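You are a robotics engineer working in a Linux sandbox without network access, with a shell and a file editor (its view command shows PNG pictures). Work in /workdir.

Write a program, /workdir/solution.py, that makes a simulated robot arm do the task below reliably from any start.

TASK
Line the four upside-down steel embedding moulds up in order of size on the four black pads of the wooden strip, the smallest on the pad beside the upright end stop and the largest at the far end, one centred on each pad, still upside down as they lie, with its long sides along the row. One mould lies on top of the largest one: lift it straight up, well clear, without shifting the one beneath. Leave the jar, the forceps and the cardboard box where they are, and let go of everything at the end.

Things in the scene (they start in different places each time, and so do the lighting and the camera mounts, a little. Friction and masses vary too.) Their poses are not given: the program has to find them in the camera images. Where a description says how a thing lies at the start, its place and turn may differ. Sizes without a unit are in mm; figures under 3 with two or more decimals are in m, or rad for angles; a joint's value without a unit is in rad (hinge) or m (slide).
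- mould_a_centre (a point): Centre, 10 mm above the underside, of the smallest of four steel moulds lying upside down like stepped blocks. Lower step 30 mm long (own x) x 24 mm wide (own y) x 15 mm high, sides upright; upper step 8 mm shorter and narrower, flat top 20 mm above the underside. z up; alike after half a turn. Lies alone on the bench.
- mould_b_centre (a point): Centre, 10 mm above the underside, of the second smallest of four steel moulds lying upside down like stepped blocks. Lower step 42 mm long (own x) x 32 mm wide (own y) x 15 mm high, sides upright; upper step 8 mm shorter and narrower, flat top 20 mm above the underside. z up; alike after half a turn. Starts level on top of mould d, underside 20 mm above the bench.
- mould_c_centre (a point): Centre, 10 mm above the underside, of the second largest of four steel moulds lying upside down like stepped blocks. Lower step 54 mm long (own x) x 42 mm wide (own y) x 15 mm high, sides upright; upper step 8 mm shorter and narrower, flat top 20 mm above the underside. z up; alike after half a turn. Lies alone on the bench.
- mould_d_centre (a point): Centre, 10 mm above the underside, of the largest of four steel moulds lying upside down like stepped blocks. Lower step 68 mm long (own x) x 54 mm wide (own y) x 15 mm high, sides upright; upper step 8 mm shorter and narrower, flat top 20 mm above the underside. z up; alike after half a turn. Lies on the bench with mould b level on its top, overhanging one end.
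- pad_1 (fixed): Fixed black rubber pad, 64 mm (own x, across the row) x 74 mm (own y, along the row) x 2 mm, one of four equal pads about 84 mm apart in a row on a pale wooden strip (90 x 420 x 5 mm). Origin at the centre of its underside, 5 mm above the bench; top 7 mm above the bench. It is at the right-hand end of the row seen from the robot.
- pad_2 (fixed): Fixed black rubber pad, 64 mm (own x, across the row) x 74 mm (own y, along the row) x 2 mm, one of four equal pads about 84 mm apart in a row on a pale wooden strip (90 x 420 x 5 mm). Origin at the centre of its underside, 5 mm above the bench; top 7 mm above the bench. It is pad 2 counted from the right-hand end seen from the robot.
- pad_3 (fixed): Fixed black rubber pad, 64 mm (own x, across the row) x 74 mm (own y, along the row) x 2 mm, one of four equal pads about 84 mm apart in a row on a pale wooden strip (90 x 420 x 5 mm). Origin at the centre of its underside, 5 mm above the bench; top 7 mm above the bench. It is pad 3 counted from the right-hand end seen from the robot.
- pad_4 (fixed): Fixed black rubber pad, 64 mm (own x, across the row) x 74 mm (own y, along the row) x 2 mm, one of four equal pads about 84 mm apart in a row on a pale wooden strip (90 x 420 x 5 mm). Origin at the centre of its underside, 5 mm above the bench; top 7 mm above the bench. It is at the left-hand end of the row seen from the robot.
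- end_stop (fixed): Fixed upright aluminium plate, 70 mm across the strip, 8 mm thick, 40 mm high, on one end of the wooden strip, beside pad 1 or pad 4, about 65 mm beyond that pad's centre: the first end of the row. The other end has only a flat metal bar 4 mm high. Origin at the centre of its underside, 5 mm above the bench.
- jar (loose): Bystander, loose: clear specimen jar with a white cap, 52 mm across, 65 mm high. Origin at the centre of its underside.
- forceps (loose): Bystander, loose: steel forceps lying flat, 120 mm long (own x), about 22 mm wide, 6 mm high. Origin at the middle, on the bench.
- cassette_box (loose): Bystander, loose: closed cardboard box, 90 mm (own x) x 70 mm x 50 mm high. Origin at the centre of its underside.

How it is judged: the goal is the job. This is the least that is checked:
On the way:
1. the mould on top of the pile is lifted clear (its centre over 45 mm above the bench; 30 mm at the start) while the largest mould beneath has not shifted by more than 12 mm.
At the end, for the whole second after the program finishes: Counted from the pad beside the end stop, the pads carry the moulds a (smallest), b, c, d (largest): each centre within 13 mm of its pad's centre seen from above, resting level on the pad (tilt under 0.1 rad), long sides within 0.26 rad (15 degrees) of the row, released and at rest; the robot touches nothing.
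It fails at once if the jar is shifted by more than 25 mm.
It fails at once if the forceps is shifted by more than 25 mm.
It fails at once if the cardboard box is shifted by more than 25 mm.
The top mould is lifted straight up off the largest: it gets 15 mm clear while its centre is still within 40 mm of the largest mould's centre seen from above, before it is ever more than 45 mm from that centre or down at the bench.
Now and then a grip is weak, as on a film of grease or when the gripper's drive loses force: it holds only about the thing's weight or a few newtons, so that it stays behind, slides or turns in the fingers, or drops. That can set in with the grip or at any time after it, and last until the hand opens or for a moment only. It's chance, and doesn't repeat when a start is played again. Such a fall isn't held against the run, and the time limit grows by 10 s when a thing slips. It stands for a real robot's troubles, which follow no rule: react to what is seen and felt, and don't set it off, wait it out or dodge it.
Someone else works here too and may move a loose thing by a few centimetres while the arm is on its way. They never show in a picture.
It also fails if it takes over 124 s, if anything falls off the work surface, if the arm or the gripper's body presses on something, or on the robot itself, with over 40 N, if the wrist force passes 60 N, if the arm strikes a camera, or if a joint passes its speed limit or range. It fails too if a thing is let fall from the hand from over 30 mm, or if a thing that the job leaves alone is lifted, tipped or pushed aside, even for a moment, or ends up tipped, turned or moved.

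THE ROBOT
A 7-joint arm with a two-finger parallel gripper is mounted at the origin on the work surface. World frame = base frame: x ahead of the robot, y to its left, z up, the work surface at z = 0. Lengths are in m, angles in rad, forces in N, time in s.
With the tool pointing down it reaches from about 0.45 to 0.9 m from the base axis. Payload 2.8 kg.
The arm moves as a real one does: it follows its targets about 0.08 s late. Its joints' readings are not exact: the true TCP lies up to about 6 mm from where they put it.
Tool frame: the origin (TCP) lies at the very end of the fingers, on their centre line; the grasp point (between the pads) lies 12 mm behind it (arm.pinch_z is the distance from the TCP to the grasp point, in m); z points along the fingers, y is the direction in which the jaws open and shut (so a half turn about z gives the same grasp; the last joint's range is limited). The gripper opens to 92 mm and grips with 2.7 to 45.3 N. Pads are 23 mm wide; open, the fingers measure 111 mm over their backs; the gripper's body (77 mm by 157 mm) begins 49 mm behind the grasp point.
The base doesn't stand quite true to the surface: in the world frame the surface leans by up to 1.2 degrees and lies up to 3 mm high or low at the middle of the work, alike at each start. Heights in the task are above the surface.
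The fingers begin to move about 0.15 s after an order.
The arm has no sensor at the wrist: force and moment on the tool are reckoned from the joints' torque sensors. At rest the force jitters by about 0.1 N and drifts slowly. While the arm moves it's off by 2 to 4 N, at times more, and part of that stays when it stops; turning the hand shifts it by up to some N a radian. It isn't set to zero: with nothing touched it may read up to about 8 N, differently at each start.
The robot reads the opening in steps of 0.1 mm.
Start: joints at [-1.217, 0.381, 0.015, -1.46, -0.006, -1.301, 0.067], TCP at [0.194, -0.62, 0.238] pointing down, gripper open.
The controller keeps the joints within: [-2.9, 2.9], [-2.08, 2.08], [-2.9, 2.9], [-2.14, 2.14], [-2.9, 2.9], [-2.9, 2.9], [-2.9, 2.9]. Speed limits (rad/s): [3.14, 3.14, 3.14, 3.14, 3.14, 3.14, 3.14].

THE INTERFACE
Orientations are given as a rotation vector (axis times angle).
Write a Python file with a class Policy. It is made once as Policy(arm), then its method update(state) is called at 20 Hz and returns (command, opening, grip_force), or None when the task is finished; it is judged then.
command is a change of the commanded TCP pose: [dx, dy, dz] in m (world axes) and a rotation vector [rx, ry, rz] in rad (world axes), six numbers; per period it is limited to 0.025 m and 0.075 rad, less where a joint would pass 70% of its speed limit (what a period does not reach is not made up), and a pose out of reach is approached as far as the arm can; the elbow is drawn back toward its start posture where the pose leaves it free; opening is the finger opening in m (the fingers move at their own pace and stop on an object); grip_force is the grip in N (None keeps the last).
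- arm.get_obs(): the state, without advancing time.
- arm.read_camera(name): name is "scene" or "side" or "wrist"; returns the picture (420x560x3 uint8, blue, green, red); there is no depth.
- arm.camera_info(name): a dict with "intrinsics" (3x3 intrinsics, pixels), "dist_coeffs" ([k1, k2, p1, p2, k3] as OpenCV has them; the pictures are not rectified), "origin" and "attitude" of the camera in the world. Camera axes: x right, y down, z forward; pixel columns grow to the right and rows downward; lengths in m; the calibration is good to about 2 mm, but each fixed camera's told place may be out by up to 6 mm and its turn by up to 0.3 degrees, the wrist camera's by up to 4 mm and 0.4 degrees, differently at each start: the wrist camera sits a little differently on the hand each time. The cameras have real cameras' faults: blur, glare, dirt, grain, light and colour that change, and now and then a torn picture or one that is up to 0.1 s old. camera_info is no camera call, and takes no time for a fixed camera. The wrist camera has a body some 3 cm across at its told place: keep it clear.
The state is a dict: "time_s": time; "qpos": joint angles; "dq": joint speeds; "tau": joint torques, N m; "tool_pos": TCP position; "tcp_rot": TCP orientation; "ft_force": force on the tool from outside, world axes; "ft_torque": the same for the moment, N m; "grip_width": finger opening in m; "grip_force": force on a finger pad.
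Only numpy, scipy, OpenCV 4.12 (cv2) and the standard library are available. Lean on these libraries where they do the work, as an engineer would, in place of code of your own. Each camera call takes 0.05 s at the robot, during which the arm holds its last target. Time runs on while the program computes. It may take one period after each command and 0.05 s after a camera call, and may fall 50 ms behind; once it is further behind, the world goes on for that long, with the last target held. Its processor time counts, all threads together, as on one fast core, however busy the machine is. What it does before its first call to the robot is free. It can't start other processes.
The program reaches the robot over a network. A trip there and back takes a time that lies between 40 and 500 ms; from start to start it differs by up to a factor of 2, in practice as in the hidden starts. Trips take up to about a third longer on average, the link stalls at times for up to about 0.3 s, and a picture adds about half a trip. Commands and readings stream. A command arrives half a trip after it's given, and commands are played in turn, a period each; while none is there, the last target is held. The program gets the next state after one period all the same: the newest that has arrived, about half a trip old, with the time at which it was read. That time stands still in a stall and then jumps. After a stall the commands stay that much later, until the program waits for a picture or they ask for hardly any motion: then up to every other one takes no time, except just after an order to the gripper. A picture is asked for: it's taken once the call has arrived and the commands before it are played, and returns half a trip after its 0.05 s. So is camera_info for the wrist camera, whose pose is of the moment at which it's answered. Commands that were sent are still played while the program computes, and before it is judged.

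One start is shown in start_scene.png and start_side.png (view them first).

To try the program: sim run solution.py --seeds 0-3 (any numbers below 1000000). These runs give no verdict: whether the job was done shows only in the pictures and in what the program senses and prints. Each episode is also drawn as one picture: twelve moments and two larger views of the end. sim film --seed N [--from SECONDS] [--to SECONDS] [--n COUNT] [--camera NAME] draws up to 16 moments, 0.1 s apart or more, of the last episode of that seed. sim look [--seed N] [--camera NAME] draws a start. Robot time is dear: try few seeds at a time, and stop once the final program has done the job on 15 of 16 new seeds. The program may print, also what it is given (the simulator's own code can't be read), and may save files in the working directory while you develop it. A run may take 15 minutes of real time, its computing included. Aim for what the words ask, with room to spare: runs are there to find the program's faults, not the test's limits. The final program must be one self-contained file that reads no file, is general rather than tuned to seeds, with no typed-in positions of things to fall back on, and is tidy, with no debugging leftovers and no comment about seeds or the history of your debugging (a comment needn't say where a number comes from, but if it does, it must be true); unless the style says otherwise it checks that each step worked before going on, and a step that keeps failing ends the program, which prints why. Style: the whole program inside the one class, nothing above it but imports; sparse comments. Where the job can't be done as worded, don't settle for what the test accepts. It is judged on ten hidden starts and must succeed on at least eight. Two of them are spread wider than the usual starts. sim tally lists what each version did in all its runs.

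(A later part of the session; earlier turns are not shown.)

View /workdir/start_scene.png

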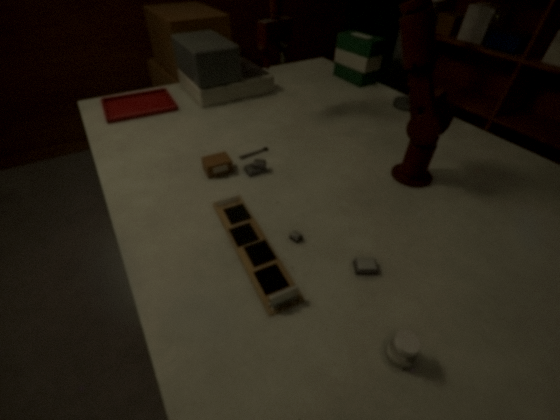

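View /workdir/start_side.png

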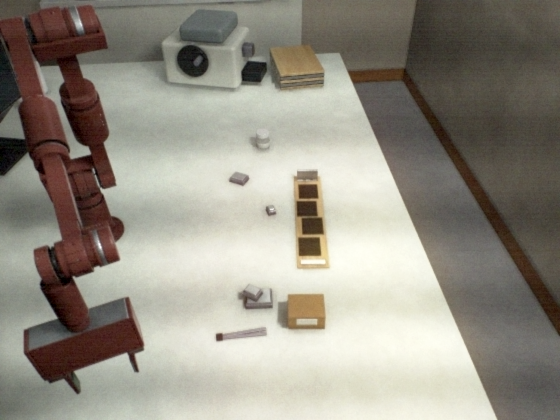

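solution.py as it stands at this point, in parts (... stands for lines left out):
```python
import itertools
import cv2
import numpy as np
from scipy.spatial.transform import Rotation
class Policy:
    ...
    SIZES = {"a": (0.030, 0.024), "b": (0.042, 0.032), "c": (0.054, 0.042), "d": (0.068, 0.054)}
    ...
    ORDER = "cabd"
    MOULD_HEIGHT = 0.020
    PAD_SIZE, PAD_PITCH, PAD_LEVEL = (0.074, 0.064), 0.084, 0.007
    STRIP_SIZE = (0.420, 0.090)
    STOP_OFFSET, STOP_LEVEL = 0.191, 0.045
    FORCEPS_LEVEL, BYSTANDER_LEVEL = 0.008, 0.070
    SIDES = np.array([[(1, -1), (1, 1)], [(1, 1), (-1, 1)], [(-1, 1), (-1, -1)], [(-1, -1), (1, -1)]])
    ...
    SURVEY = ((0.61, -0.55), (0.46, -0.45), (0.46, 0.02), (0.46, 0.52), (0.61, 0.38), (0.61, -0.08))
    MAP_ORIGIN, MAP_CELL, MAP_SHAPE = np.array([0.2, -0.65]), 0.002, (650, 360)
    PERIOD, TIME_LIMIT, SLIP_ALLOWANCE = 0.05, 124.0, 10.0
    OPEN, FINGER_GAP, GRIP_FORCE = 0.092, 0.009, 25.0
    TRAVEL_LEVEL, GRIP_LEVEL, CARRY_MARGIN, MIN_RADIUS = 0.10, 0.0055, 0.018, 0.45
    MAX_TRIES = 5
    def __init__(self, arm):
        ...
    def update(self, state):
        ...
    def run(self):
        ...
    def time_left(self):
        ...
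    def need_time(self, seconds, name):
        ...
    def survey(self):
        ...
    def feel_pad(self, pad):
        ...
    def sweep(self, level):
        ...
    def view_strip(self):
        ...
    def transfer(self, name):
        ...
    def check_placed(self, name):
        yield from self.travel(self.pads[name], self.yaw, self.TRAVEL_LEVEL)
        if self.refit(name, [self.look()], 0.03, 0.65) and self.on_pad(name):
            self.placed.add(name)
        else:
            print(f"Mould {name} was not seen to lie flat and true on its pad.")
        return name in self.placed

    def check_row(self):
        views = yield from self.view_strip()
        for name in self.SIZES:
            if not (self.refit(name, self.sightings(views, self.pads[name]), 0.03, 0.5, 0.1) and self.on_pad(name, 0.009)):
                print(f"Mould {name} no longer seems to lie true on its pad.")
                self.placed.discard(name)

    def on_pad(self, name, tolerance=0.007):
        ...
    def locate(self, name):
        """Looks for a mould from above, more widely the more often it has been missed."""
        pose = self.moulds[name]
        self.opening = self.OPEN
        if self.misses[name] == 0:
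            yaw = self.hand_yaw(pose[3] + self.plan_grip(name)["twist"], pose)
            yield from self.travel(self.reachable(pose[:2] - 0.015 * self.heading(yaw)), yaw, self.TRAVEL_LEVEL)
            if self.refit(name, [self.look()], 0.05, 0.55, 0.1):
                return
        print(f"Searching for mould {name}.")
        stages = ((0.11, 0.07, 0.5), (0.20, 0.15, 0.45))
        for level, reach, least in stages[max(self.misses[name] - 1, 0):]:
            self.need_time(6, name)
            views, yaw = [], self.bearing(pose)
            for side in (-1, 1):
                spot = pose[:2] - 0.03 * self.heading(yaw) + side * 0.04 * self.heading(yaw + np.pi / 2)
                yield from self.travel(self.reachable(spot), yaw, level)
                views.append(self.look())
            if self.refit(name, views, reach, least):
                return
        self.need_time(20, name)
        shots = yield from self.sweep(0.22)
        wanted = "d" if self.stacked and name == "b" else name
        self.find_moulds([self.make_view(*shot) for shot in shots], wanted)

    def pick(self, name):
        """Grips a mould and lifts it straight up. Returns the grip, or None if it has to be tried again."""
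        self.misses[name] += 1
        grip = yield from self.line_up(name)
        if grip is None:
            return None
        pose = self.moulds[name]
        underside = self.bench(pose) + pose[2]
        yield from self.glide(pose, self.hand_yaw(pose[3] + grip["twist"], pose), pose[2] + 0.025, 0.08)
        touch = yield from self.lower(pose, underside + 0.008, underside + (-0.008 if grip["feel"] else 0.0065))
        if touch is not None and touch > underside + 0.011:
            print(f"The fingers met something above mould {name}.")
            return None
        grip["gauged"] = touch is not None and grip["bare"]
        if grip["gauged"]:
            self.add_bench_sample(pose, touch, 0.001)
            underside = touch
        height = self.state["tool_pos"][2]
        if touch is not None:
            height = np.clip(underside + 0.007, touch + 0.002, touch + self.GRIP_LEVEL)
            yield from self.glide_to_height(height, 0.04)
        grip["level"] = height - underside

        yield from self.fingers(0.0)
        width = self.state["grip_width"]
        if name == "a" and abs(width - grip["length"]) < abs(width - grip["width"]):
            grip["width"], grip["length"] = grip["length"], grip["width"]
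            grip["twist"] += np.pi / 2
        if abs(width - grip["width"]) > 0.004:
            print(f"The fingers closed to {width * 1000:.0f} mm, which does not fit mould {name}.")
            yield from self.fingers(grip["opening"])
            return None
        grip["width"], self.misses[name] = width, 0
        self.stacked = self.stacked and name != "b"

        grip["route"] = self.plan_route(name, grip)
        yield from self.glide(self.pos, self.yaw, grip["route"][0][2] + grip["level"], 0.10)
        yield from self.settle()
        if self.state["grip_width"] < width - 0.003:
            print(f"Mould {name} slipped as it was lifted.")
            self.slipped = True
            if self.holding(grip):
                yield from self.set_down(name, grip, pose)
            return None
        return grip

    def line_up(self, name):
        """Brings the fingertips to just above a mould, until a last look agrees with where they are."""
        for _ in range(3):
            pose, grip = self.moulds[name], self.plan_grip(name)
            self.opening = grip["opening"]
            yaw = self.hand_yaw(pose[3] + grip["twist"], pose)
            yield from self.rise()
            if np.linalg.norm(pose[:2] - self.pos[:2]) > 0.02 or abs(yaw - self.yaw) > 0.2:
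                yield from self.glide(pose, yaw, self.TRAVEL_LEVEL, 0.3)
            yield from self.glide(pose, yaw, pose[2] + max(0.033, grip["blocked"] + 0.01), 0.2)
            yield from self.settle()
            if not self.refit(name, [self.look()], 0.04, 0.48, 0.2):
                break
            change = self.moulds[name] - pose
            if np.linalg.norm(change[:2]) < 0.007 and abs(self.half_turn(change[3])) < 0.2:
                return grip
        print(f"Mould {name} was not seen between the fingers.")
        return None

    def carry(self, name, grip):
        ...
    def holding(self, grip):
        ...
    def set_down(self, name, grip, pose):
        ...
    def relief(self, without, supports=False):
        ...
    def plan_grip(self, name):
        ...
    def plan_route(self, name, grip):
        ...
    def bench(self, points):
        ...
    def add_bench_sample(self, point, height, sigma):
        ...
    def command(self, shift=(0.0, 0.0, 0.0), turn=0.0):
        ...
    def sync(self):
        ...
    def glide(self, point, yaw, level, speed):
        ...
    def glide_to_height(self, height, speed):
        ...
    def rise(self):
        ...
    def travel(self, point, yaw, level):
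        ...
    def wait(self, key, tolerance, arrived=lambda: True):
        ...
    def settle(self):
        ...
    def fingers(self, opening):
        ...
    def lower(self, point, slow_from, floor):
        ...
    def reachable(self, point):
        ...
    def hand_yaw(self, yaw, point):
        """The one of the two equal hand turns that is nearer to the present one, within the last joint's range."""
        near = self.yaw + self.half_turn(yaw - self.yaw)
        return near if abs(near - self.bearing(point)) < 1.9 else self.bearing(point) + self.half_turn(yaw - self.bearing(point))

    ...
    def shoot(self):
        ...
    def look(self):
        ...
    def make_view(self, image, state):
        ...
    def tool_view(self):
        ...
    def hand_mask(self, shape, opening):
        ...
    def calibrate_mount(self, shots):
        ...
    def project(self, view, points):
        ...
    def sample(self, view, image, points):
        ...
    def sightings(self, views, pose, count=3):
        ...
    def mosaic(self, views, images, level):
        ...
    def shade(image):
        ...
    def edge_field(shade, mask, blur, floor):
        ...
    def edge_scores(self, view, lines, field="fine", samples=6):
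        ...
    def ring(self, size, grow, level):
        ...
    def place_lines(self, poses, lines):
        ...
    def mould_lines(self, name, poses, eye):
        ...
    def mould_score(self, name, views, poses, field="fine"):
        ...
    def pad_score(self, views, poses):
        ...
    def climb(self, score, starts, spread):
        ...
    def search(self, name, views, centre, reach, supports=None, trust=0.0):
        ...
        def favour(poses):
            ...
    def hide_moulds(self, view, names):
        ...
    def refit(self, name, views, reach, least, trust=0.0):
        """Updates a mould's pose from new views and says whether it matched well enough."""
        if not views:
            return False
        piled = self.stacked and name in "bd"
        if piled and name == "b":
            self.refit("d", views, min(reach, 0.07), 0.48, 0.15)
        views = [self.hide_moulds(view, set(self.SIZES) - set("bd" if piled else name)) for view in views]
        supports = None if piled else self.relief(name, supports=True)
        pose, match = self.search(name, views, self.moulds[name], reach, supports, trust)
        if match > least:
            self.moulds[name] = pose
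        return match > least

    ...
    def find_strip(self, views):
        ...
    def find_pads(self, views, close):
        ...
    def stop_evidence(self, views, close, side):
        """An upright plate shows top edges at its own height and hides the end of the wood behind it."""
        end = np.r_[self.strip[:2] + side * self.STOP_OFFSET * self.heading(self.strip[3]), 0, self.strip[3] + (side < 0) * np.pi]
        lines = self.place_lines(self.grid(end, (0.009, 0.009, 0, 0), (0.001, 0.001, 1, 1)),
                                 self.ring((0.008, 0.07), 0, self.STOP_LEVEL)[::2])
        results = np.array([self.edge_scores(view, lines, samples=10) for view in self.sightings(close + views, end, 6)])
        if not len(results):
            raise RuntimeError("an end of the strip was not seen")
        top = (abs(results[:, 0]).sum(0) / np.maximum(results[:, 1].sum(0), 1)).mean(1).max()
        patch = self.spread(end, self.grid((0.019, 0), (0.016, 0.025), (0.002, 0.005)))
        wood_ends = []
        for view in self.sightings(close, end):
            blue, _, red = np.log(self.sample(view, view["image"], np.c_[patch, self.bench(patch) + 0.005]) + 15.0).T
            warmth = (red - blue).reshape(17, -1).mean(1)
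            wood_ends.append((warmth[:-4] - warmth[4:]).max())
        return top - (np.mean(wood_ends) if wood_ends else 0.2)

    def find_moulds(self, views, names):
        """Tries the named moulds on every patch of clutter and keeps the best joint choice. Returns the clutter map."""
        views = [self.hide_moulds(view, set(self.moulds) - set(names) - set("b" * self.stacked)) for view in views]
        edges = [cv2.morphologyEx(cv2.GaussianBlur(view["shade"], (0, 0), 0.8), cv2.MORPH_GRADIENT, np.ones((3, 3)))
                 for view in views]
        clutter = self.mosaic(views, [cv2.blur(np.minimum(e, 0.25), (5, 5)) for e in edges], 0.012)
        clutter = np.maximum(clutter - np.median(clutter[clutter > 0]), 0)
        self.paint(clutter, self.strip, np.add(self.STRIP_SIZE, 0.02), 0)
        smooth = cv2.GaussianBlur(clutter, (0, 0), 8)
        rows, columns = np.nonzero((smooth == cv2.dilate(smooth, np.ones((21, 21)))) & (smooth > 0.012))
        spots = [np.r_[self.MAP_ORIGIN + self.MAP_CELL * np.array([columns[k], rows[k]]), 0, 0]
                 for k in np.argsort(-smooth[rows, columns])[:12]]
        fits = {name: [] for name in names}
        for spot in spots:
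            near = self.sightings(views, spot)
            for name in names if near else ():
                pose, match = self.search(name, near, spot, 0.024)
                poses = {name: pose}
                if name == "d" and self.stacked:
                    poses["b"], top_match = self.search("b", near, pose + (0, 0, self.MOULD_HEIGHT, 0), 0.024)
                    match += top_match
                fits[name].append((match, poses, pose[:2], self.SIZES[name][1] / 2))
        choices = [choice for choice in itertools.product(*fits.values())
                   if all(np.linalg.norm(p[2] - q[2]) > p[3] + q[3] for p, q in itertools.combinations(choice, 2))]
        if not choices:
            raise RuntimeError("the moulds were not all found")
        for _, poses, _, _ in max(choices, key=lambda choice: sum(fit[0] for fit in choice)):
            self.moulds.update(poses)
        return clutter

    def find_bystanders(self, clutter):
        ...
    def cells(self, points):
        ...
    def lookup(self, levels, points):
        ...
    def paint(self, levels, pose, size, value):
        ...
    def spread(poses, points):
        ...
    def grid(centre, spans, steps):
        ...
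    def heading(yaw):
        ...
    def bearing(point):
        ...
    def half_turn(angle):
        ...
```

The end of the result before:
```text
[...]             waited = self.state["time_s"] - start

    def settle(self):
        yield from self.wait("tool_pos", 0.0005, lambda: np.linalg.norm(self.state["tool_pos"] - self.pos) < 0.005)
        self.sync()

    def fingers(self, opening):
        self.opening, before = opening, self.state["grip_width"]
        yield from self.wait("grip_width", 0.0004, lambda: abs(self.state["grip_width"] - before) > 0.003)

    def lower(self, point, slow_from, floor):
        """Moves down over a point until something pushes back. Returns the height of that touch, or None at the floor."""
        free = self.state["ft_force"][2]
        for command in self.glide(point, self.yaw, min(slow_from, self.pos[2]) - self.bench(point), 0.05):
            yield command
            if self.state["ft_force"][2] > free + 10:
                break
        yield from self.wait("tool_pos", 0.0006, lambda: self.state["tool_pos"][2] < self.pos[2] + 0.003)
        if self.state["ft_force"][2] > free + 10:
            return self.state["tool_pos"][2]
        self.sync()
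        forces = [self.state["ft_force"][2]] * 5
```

```bash
cd /workdir; python3 - <<'E'
s=open('/workdir/solution.py').read()
def rep(a,b):
    global s
    assert s.count(a)==1,a
    s=s.replace(a,b)
rep('''        pose = self.moulds[name]
        self.opening = self.OPEN
''','''        pose = self.moulds[name]
        yield from self.rise()
        self.opening = self.OPEN
''')
rep('''        yield from self.glide(pose, self.hand_yaw(pose[3] + grip["twist"], pose), pose[2] + 0.025, 0.08)
''','''        yaw = self.yaw + self.half_turn(pose[3] + grip["twist"] - self.yaw)
        yield from self.glide(pose, yaw, pose[2] + 0.025, 0.08)
''')
rep("0.03, 0.65)","reach=0.03, least=0.65)")
rep('''            if not (self.refit(name, self.sightings(views, self.pads[name]), 0.03, 0.5, 0.1) and self.on_pad(name, 0.009)):
''','''            seen = self.refit(name, self.sightings(views, self.pads[name]), reach=0.03, least=0.5, trust=0.1)
            if not (seen and self.on_pad(name, 0.009)):
''')
rep("0.05, 0.55, 0.1)","reach=0.05, least=0.55, trust=0.1)")
rep("[self.look()], 0.04, 0.48, 0.2)","[self.look()], reach=0.04, least=0.48, trust=0.2)")
rep("min(reach, 0.07), 0.48, 0.15)","min(reach, 0.07), least=0.48, trust=0.15)")
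rep('''        return near if abs(near - self.bearing(point)) < 1.9 else self.bearing(point) + self.half_turn(yaw - self.bearing(point))
''','''        outward = self.bearing(point)
        return near if abs(near - outward) < 1.9 else outward + self.half_turn(yaw - outward)
''')
rep('''        end = np.r_[self.strip[:2] + side * self.STOP_OFFSET * self.heading(self.strip[3]), 0, self.strip[3] + (side < 0) * np.pi]
''','''        outward = self.strip[3] + (side < 0) * np.pi
        end = np.r_[self.strip[:2] + self.STOP_OFFSET * self.heading(outward), 0, outward]
''')
rep('''        views = [self.hide_moulds(view, set(self.moulds) - set(names) - set("b" * self.stacked)) for view in views]
''','''        known = [n for n in self.moulds if n not in names and not (n == "b" and self.stacked and "d" in names)]
        views = [self.hide_moulds(view, known) for view in views]
''')
rep('''        views = [self.hide_moulds(view, set(self.SIZES) - set("bd" if piled else name)) for view in views]
''','''        others = [n for n in self.SIZES if n not in ("bd" if piled else name)]
        views = [self.hide_moulds(view, others) for view in views]
''')
open('/workdir/solution.py','w').write(s)
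E
python3 -m py_compile solution.py; awk 'length>125{print FILENAME": "FNR" "length}' solution.py; wc -l solution.py; md5sum solution.py; sim run solution.py --seeds 100-107
```

```text
solution.py: 582 127
737 solution.py
3aff148c82dc2edb5398fd1f118da989  solution.py
seed 100: ran (79.06 s, 3.03 s of it while the program computed)
  peaks (forces smoothed over 0.04 s; joint_speed as a share of its limit): {'wrist_N': 21.39, 'joint_speed': 0.37}
  printed:
    Mould d slipped as it was lifted.
    Done: all four moulds are on their pads.
seed 101: ran (71.18 s, 3.01 s of it while the program computed)
  peaks (forces smoothed over 0.04 s; joint_speed as a share of its limit): {'wrist_N': 18.27, 'joint_speed': 0.5}
  printed:
    Done: all four moulds are on their pads.
seed 102: ran (72.25 s, 2.81 s of it while the program computed)
  peaks (forces smoothed over 0.04 s; joint_speed as a share of its limit): {'wrist_N': 20.78, 'joint_speed': 0.49}; upsets: ['mould_a was moved 26 mm at 11.3 s']
  printed:
    Done: all four moulds are on their pads.
seed 103: ran (76.71 s, 3.24 s of it while the program computed)
  peaks (forces smoothed over 0.04 s; joint_speed as a share of its limit): {'wrist_N': 22.02, 'joint_speed': 0.58}; upsets: ['mould_a was moved 18 mm at 11.3 s']
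  printed:
    Done: all four moulds are on their pads.
seed 104: ran (68.23 s, 2.69 s of it while the program computed)
  peaks (forces smoothed over 0.04 s; joint_speed as a share of its limit): {'wrist_N': 21.87, 'joint_speed': 0.4}
  printed:
    Done: all four moulds are on their pads.
seed 105: ran (79.28 s, 2.73 s of it while the program computed)
  peaks (forces smoothed over 0.04 s; joint_speed as a share of its limit): {'wrist_N': 30.22, 'joint_speed': 0.5}; upsets: ['mould_a was moved 29 mm at 12.1 s']
  printed:
    Done: all four moulds are on their pads.
seed 106: ran (70.74 s, 3.06 s of it while the program computed)
  peaks (forces smoothed over 0.04 s; joint_speed as a share of its limit): {'wrist_N': 16.75, 'joint_speed': 0.36}
  printed:
    Done: all four moulds are on their pads.
seed 107: ran (70.5 s, 2.96 s of it while the program computed)
  peaks (forces smoothed over 0.04 s; joint_speed as a share of its limit): {'wrist_N': 21.98, 'joint_speed': 0.36}
  printed:
    Done: all four moulds are on their pads.
seed 100 drawn, picture: /workdir/pics/film_39_100.png
seed 101 drawn, picture: /workdir/pics/film_39_101.png
seed 102 drawn, picture: /workdir/pics/film_39_102.png
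seed 103 drawn, picture: /workdir/pics/film_39_103.png
seed 104 drawn, picture: /workdir/pics/film_39_104.png
seed 105 drawn, picture: /workdir/pics/film_39_105.png
seed 106 drawn, picture: /workdir/pics/film_39_106.png
seed 107 drawn, picture: /workdir/pics/film_39_107.png
8 run
```

```bash
cd /workdir; cat > dev/ends.py <<'E'
import cv2,numpy as np,sys,glob,os
T=[]
for s in range(int(sys.argv[1]),int(sys.argv[2])+1):
    im=cv2.imread(max(glob.glob(f'pics/film_*_{s}.png'),key=os.path.getmtime))
    w=im[725:985,0:600].copy(); cv2.putText(w,str(s),(5,20),0,.7,(0,0,255),2)
    a,b=im[0:225,0:300],im[450:675,900:1200]
    d=cv2.merge([cv2.cvtColor(x,cv2.COLOR_BGR2GRAY) for x in (a,a,b)])
    T.append(np.hstack([w,cv2.resize(d[40:215,50:250],(297,260),interpolation=cv2.INTER_CUBIC)]))
cv2.imwrite('m.png',np.vstack([np.hstack(T[i:i+2]) for i in range(0,len(T),2)]))
E
python3 dev/ends.py 100 107
```

View /workdir/m.png

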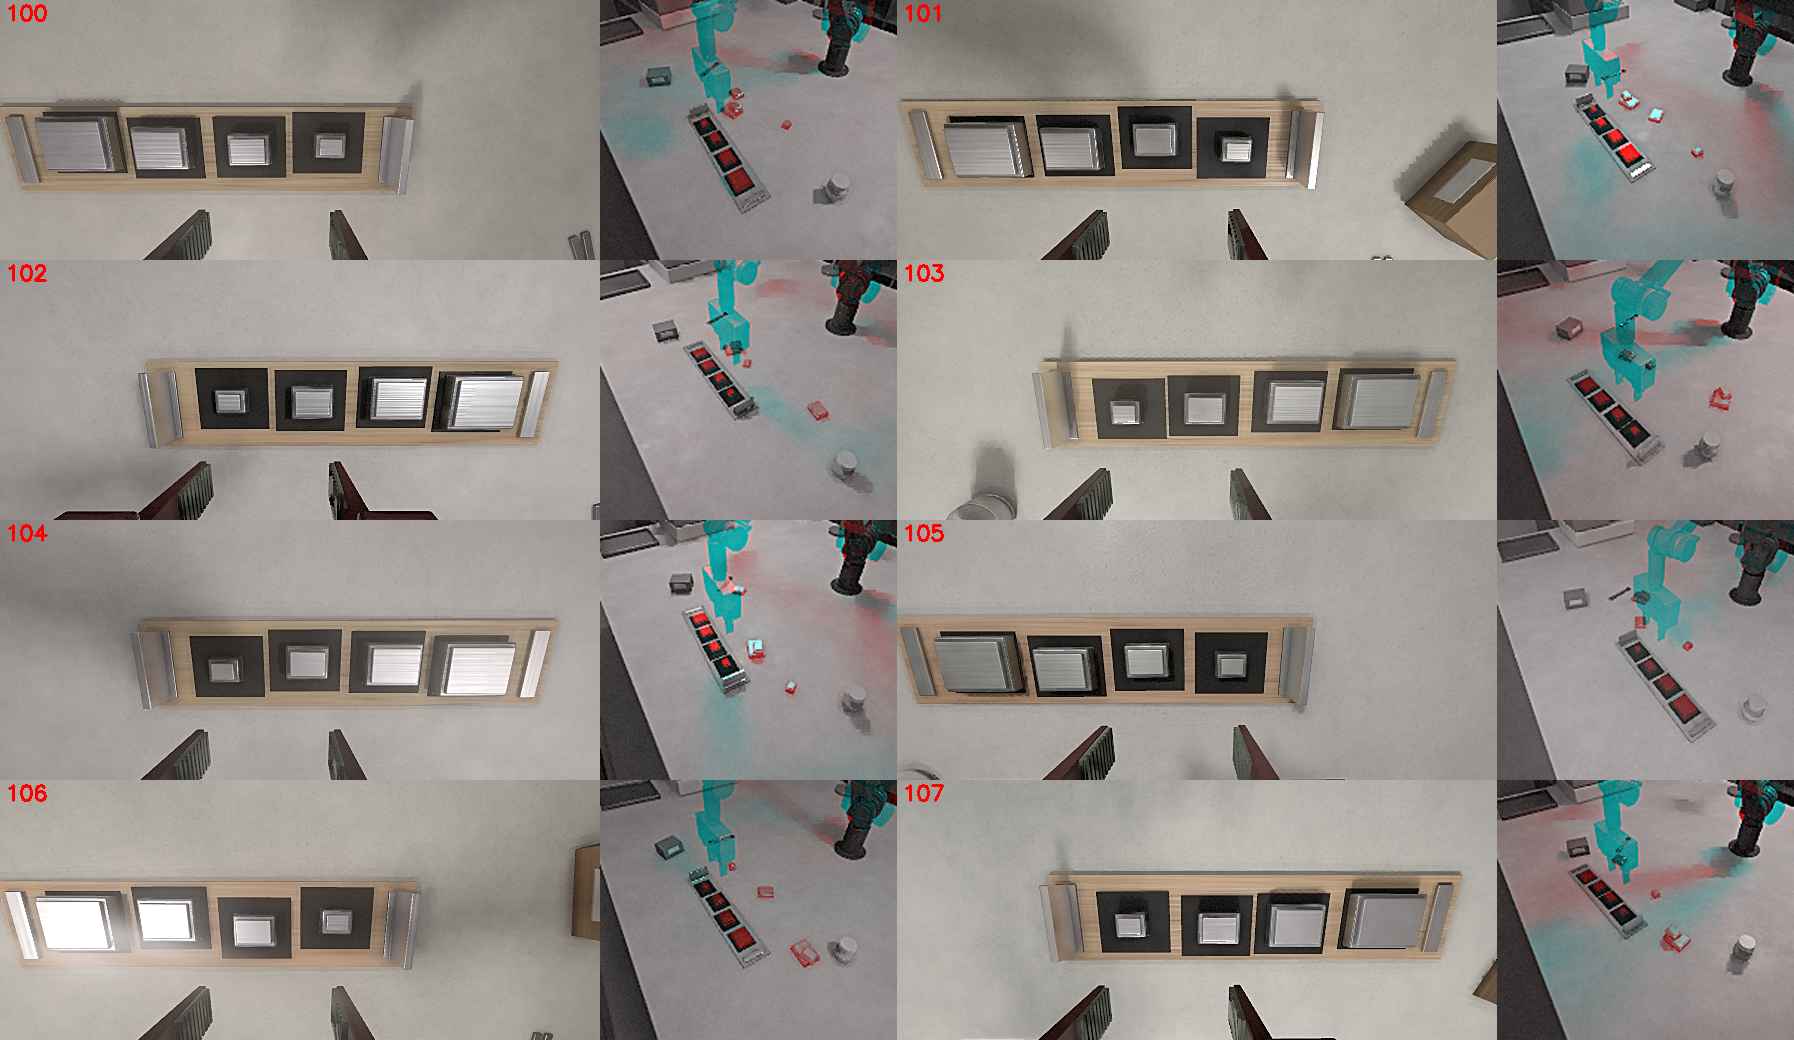

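```bash
cd /workdir; sim run solution.py --seeds 108-115 | grep -v drawn; python3 dev/ends.py 108 115
```

View /workdir/m.png

```text
seed 108: ran (74.63 s, 3.12 s of it while the program computed)
  peaks (forces smoothed over 0.04 s; joint_speed as a share of its limit): {'wrist_N': 22.05, 'joint_speed': 0.57}; upsets: ['mould_a was moved 27 mm at 11.4 s']
  printed:
    Done: all four moulds are on their pads.
seed 109: ran (73.34 s, 2.68 s of it while the program computed)
  peaks (forces smoothed over 0.04 s; joint_speed as a share of its limit): {'wrist_N': 19.45, 'joint_speed': 0.54}
  printed:
    Done: all four moulds are on their pads.
seed 110: ran (73.43 s, 2.68 s of it while the program computed)
  peaks (forces smoothed over 0.04 s; joint_speed as a share of its limit): {'wrist_N': 26.13, 'joint_speed': 0.55}
  printed:
    Done: all four moulds are on their pads.
seed 111: ran (71.23 s, 2.89 s of it while the program computed)
  peaks (forces smoothed over 0.04 s; joint_speed as a share of its limit): {'wrist_N': 18.63, 'joint_speed': 0.39}
  printed:
    Done: all four moulds are on their pads.
seed 112: ran (74.49 s, 3.0 s of it while the program computed)
  peaks (forces smoothed over 0.04 s; joint_speed as a share of its limit): {'wrist_N': 23.23, 'joint_speed': 0.43}
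  printed:
    Done: all four moulds are on their pads.
seed 113: ran (74.18 s, 3.22 s of it while the program computed)
  peaks (forces smoothed over 0.04 s; joint_speed as a share of its limit): {'wrist_N': 30.76, 'joint_speed': 0.44}
  printed:
    Done: all four moulds are on their pads.
seed 114: ran (70.72 s, 3.33 s of it while the program computed)
  peaks (forces smoothed over 0.04 s; joint_speed as a share of its limit): {'wrist_N': 26.46, 'joint_speed': 0.45}
  printed:
    Done: all four moulds are on their pads.
seed 115: ran (68.03 s, 3.24 s of it while the program computed)
  peaks (forces smoothed over 0.04 s; joint_speed as a share of its limit): {'wrist_N': 25.2, 'joint_speed': 0.47}
  printed:
    Done: all four moulds are on their pads.
8 run
```

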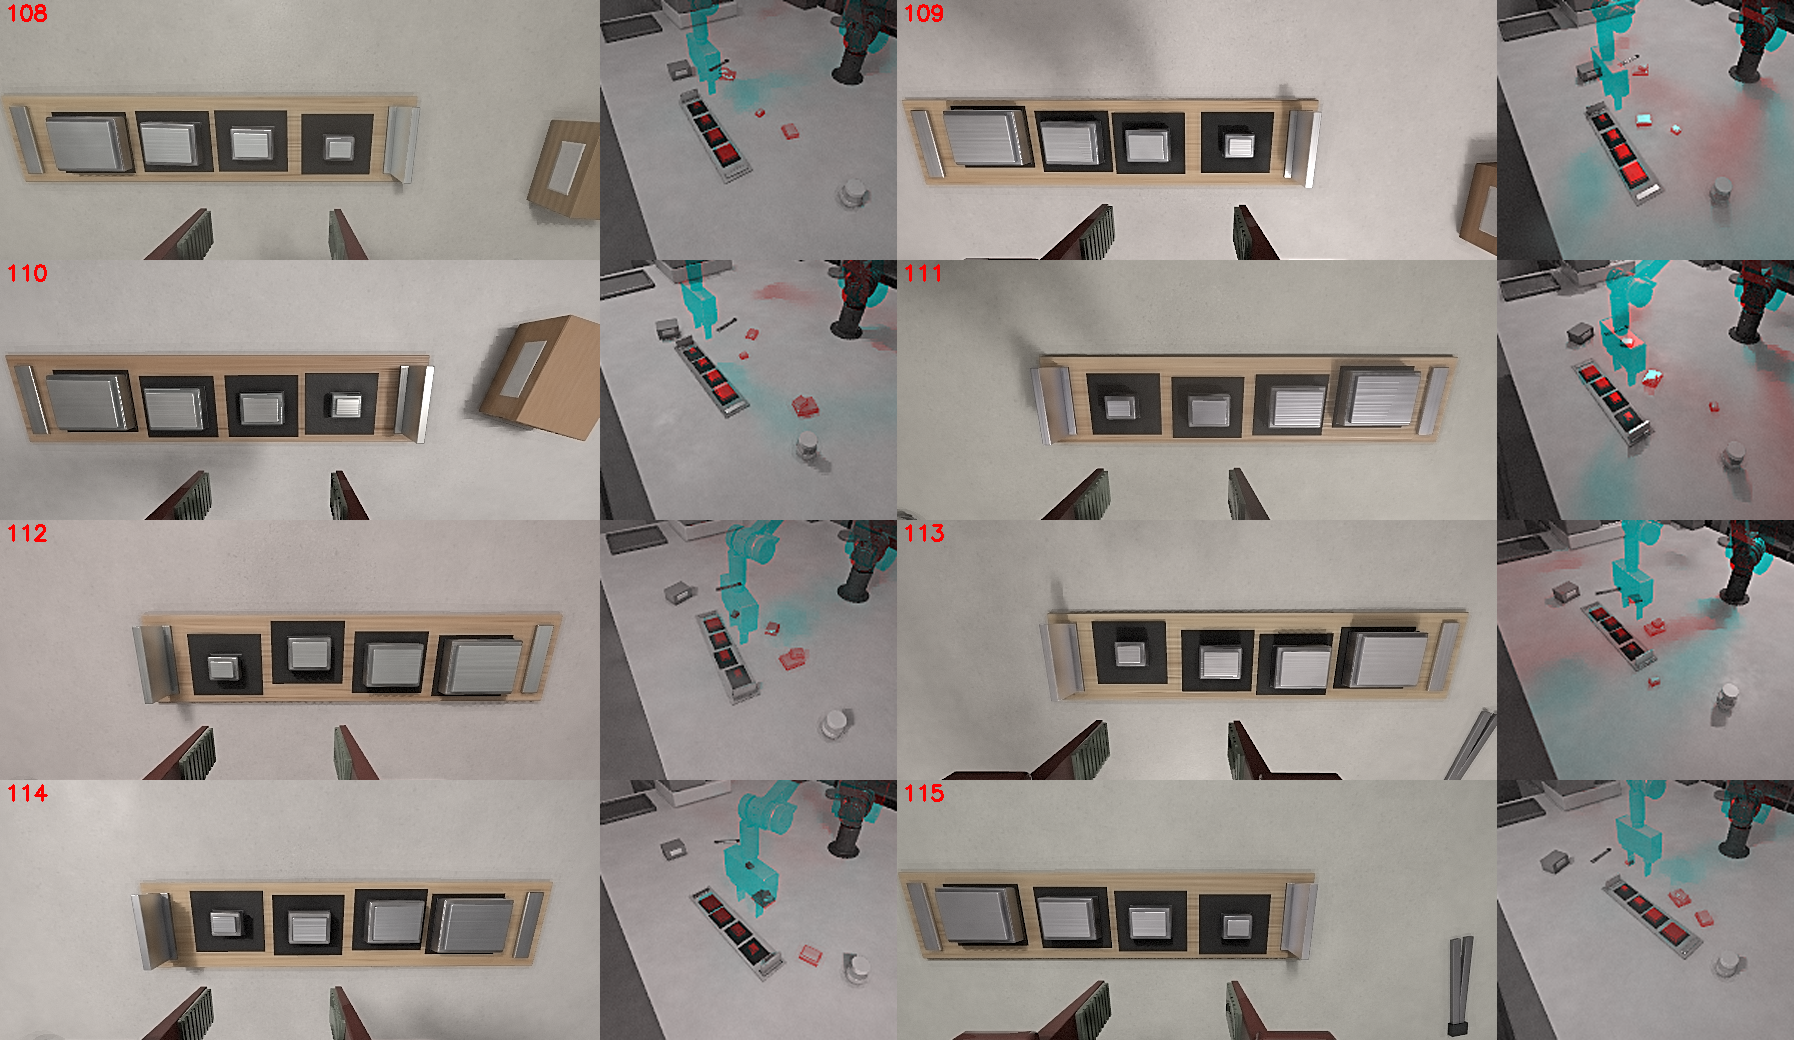

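```bash
cd /workdir; sim tally; md5sum solution.py; grep -nE "open\(|pickle|seed|^[a-z]" solution.py; grep -n "#" solution.py
```

```text
version 1, dev/probe.py: 1 runs, on seeds 0; peak wrist force 1 N, highest fall 0 mm, largest shift of a thing to be left alone 0 mm
version 2, dev/collect.py: 4 runs, on seeds 0-3; peak wrist force 2 N, highest fall 0 mm, largest shift of a thing to be left alone 0 mm
version 3, dev/collect.py: 4 runs, on seeds 4-7; peak wrist force 19 N, highest fall 0 mm, largest shift of a thing to be left alone 0 mm
version 4, dev/logged.py: 2 runs, on seeds 0-1; peak wrist force 26 N, highest fall 0 mm, largest shift of a thing to be left alone 0 mm
version 5, dev/logged.py: 6 runs, on seeds 2-7; peak wrist force 24 N, highest fall 0 mm, largest shift of a thing to be left alone 0 mm
version 6, dev/dropped.py: 4 runs, on seeds 8-11; peak wrist force 31 N, highest fall 36 mm, largest shift of a thing to be left alone 0 mm
version 7, dev/dropped.py: 4 runs, on seeds 11-14; peak wrist force 30 N, highest fall 33 mm, largest shift of a thing to be left alone 0 mm
version 8, dev/logged.py: 6 runs, on seeds 15-20; peak wrist force 25 N, highest fall 0 mm, largest shift of a thing to be left alone 0 mm
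version 9, solution.py as it stands: 16 runs, on seeds 100-115; peak wrist force 31 N, highest fall 7 mm, largest shift of a thing to be left alone 0 mm
3aff148c82dc2edb5398fd1f118da989  solution.py
1:import itertools
3:import cv2
4:import numpy as np
5:from scipy.spatial.transform import Rotation
8:class Policy:
15:    # The lone moulds go first: touching down beside them gives the bench height for the pile.
24:    # Viewpoints (radius, bearing) that cover the reachable bench in front of the robot.
57:    # ---- The job
276:    # ---- Planning
343:    # ---- Motion
423:    # ---- Pictures
505:    # ---- Matching shapes to edges
537:        # Against the black pads the outline can be the brighter side.
603:    # ---- Finding things
703:    # ---- Geometry
```

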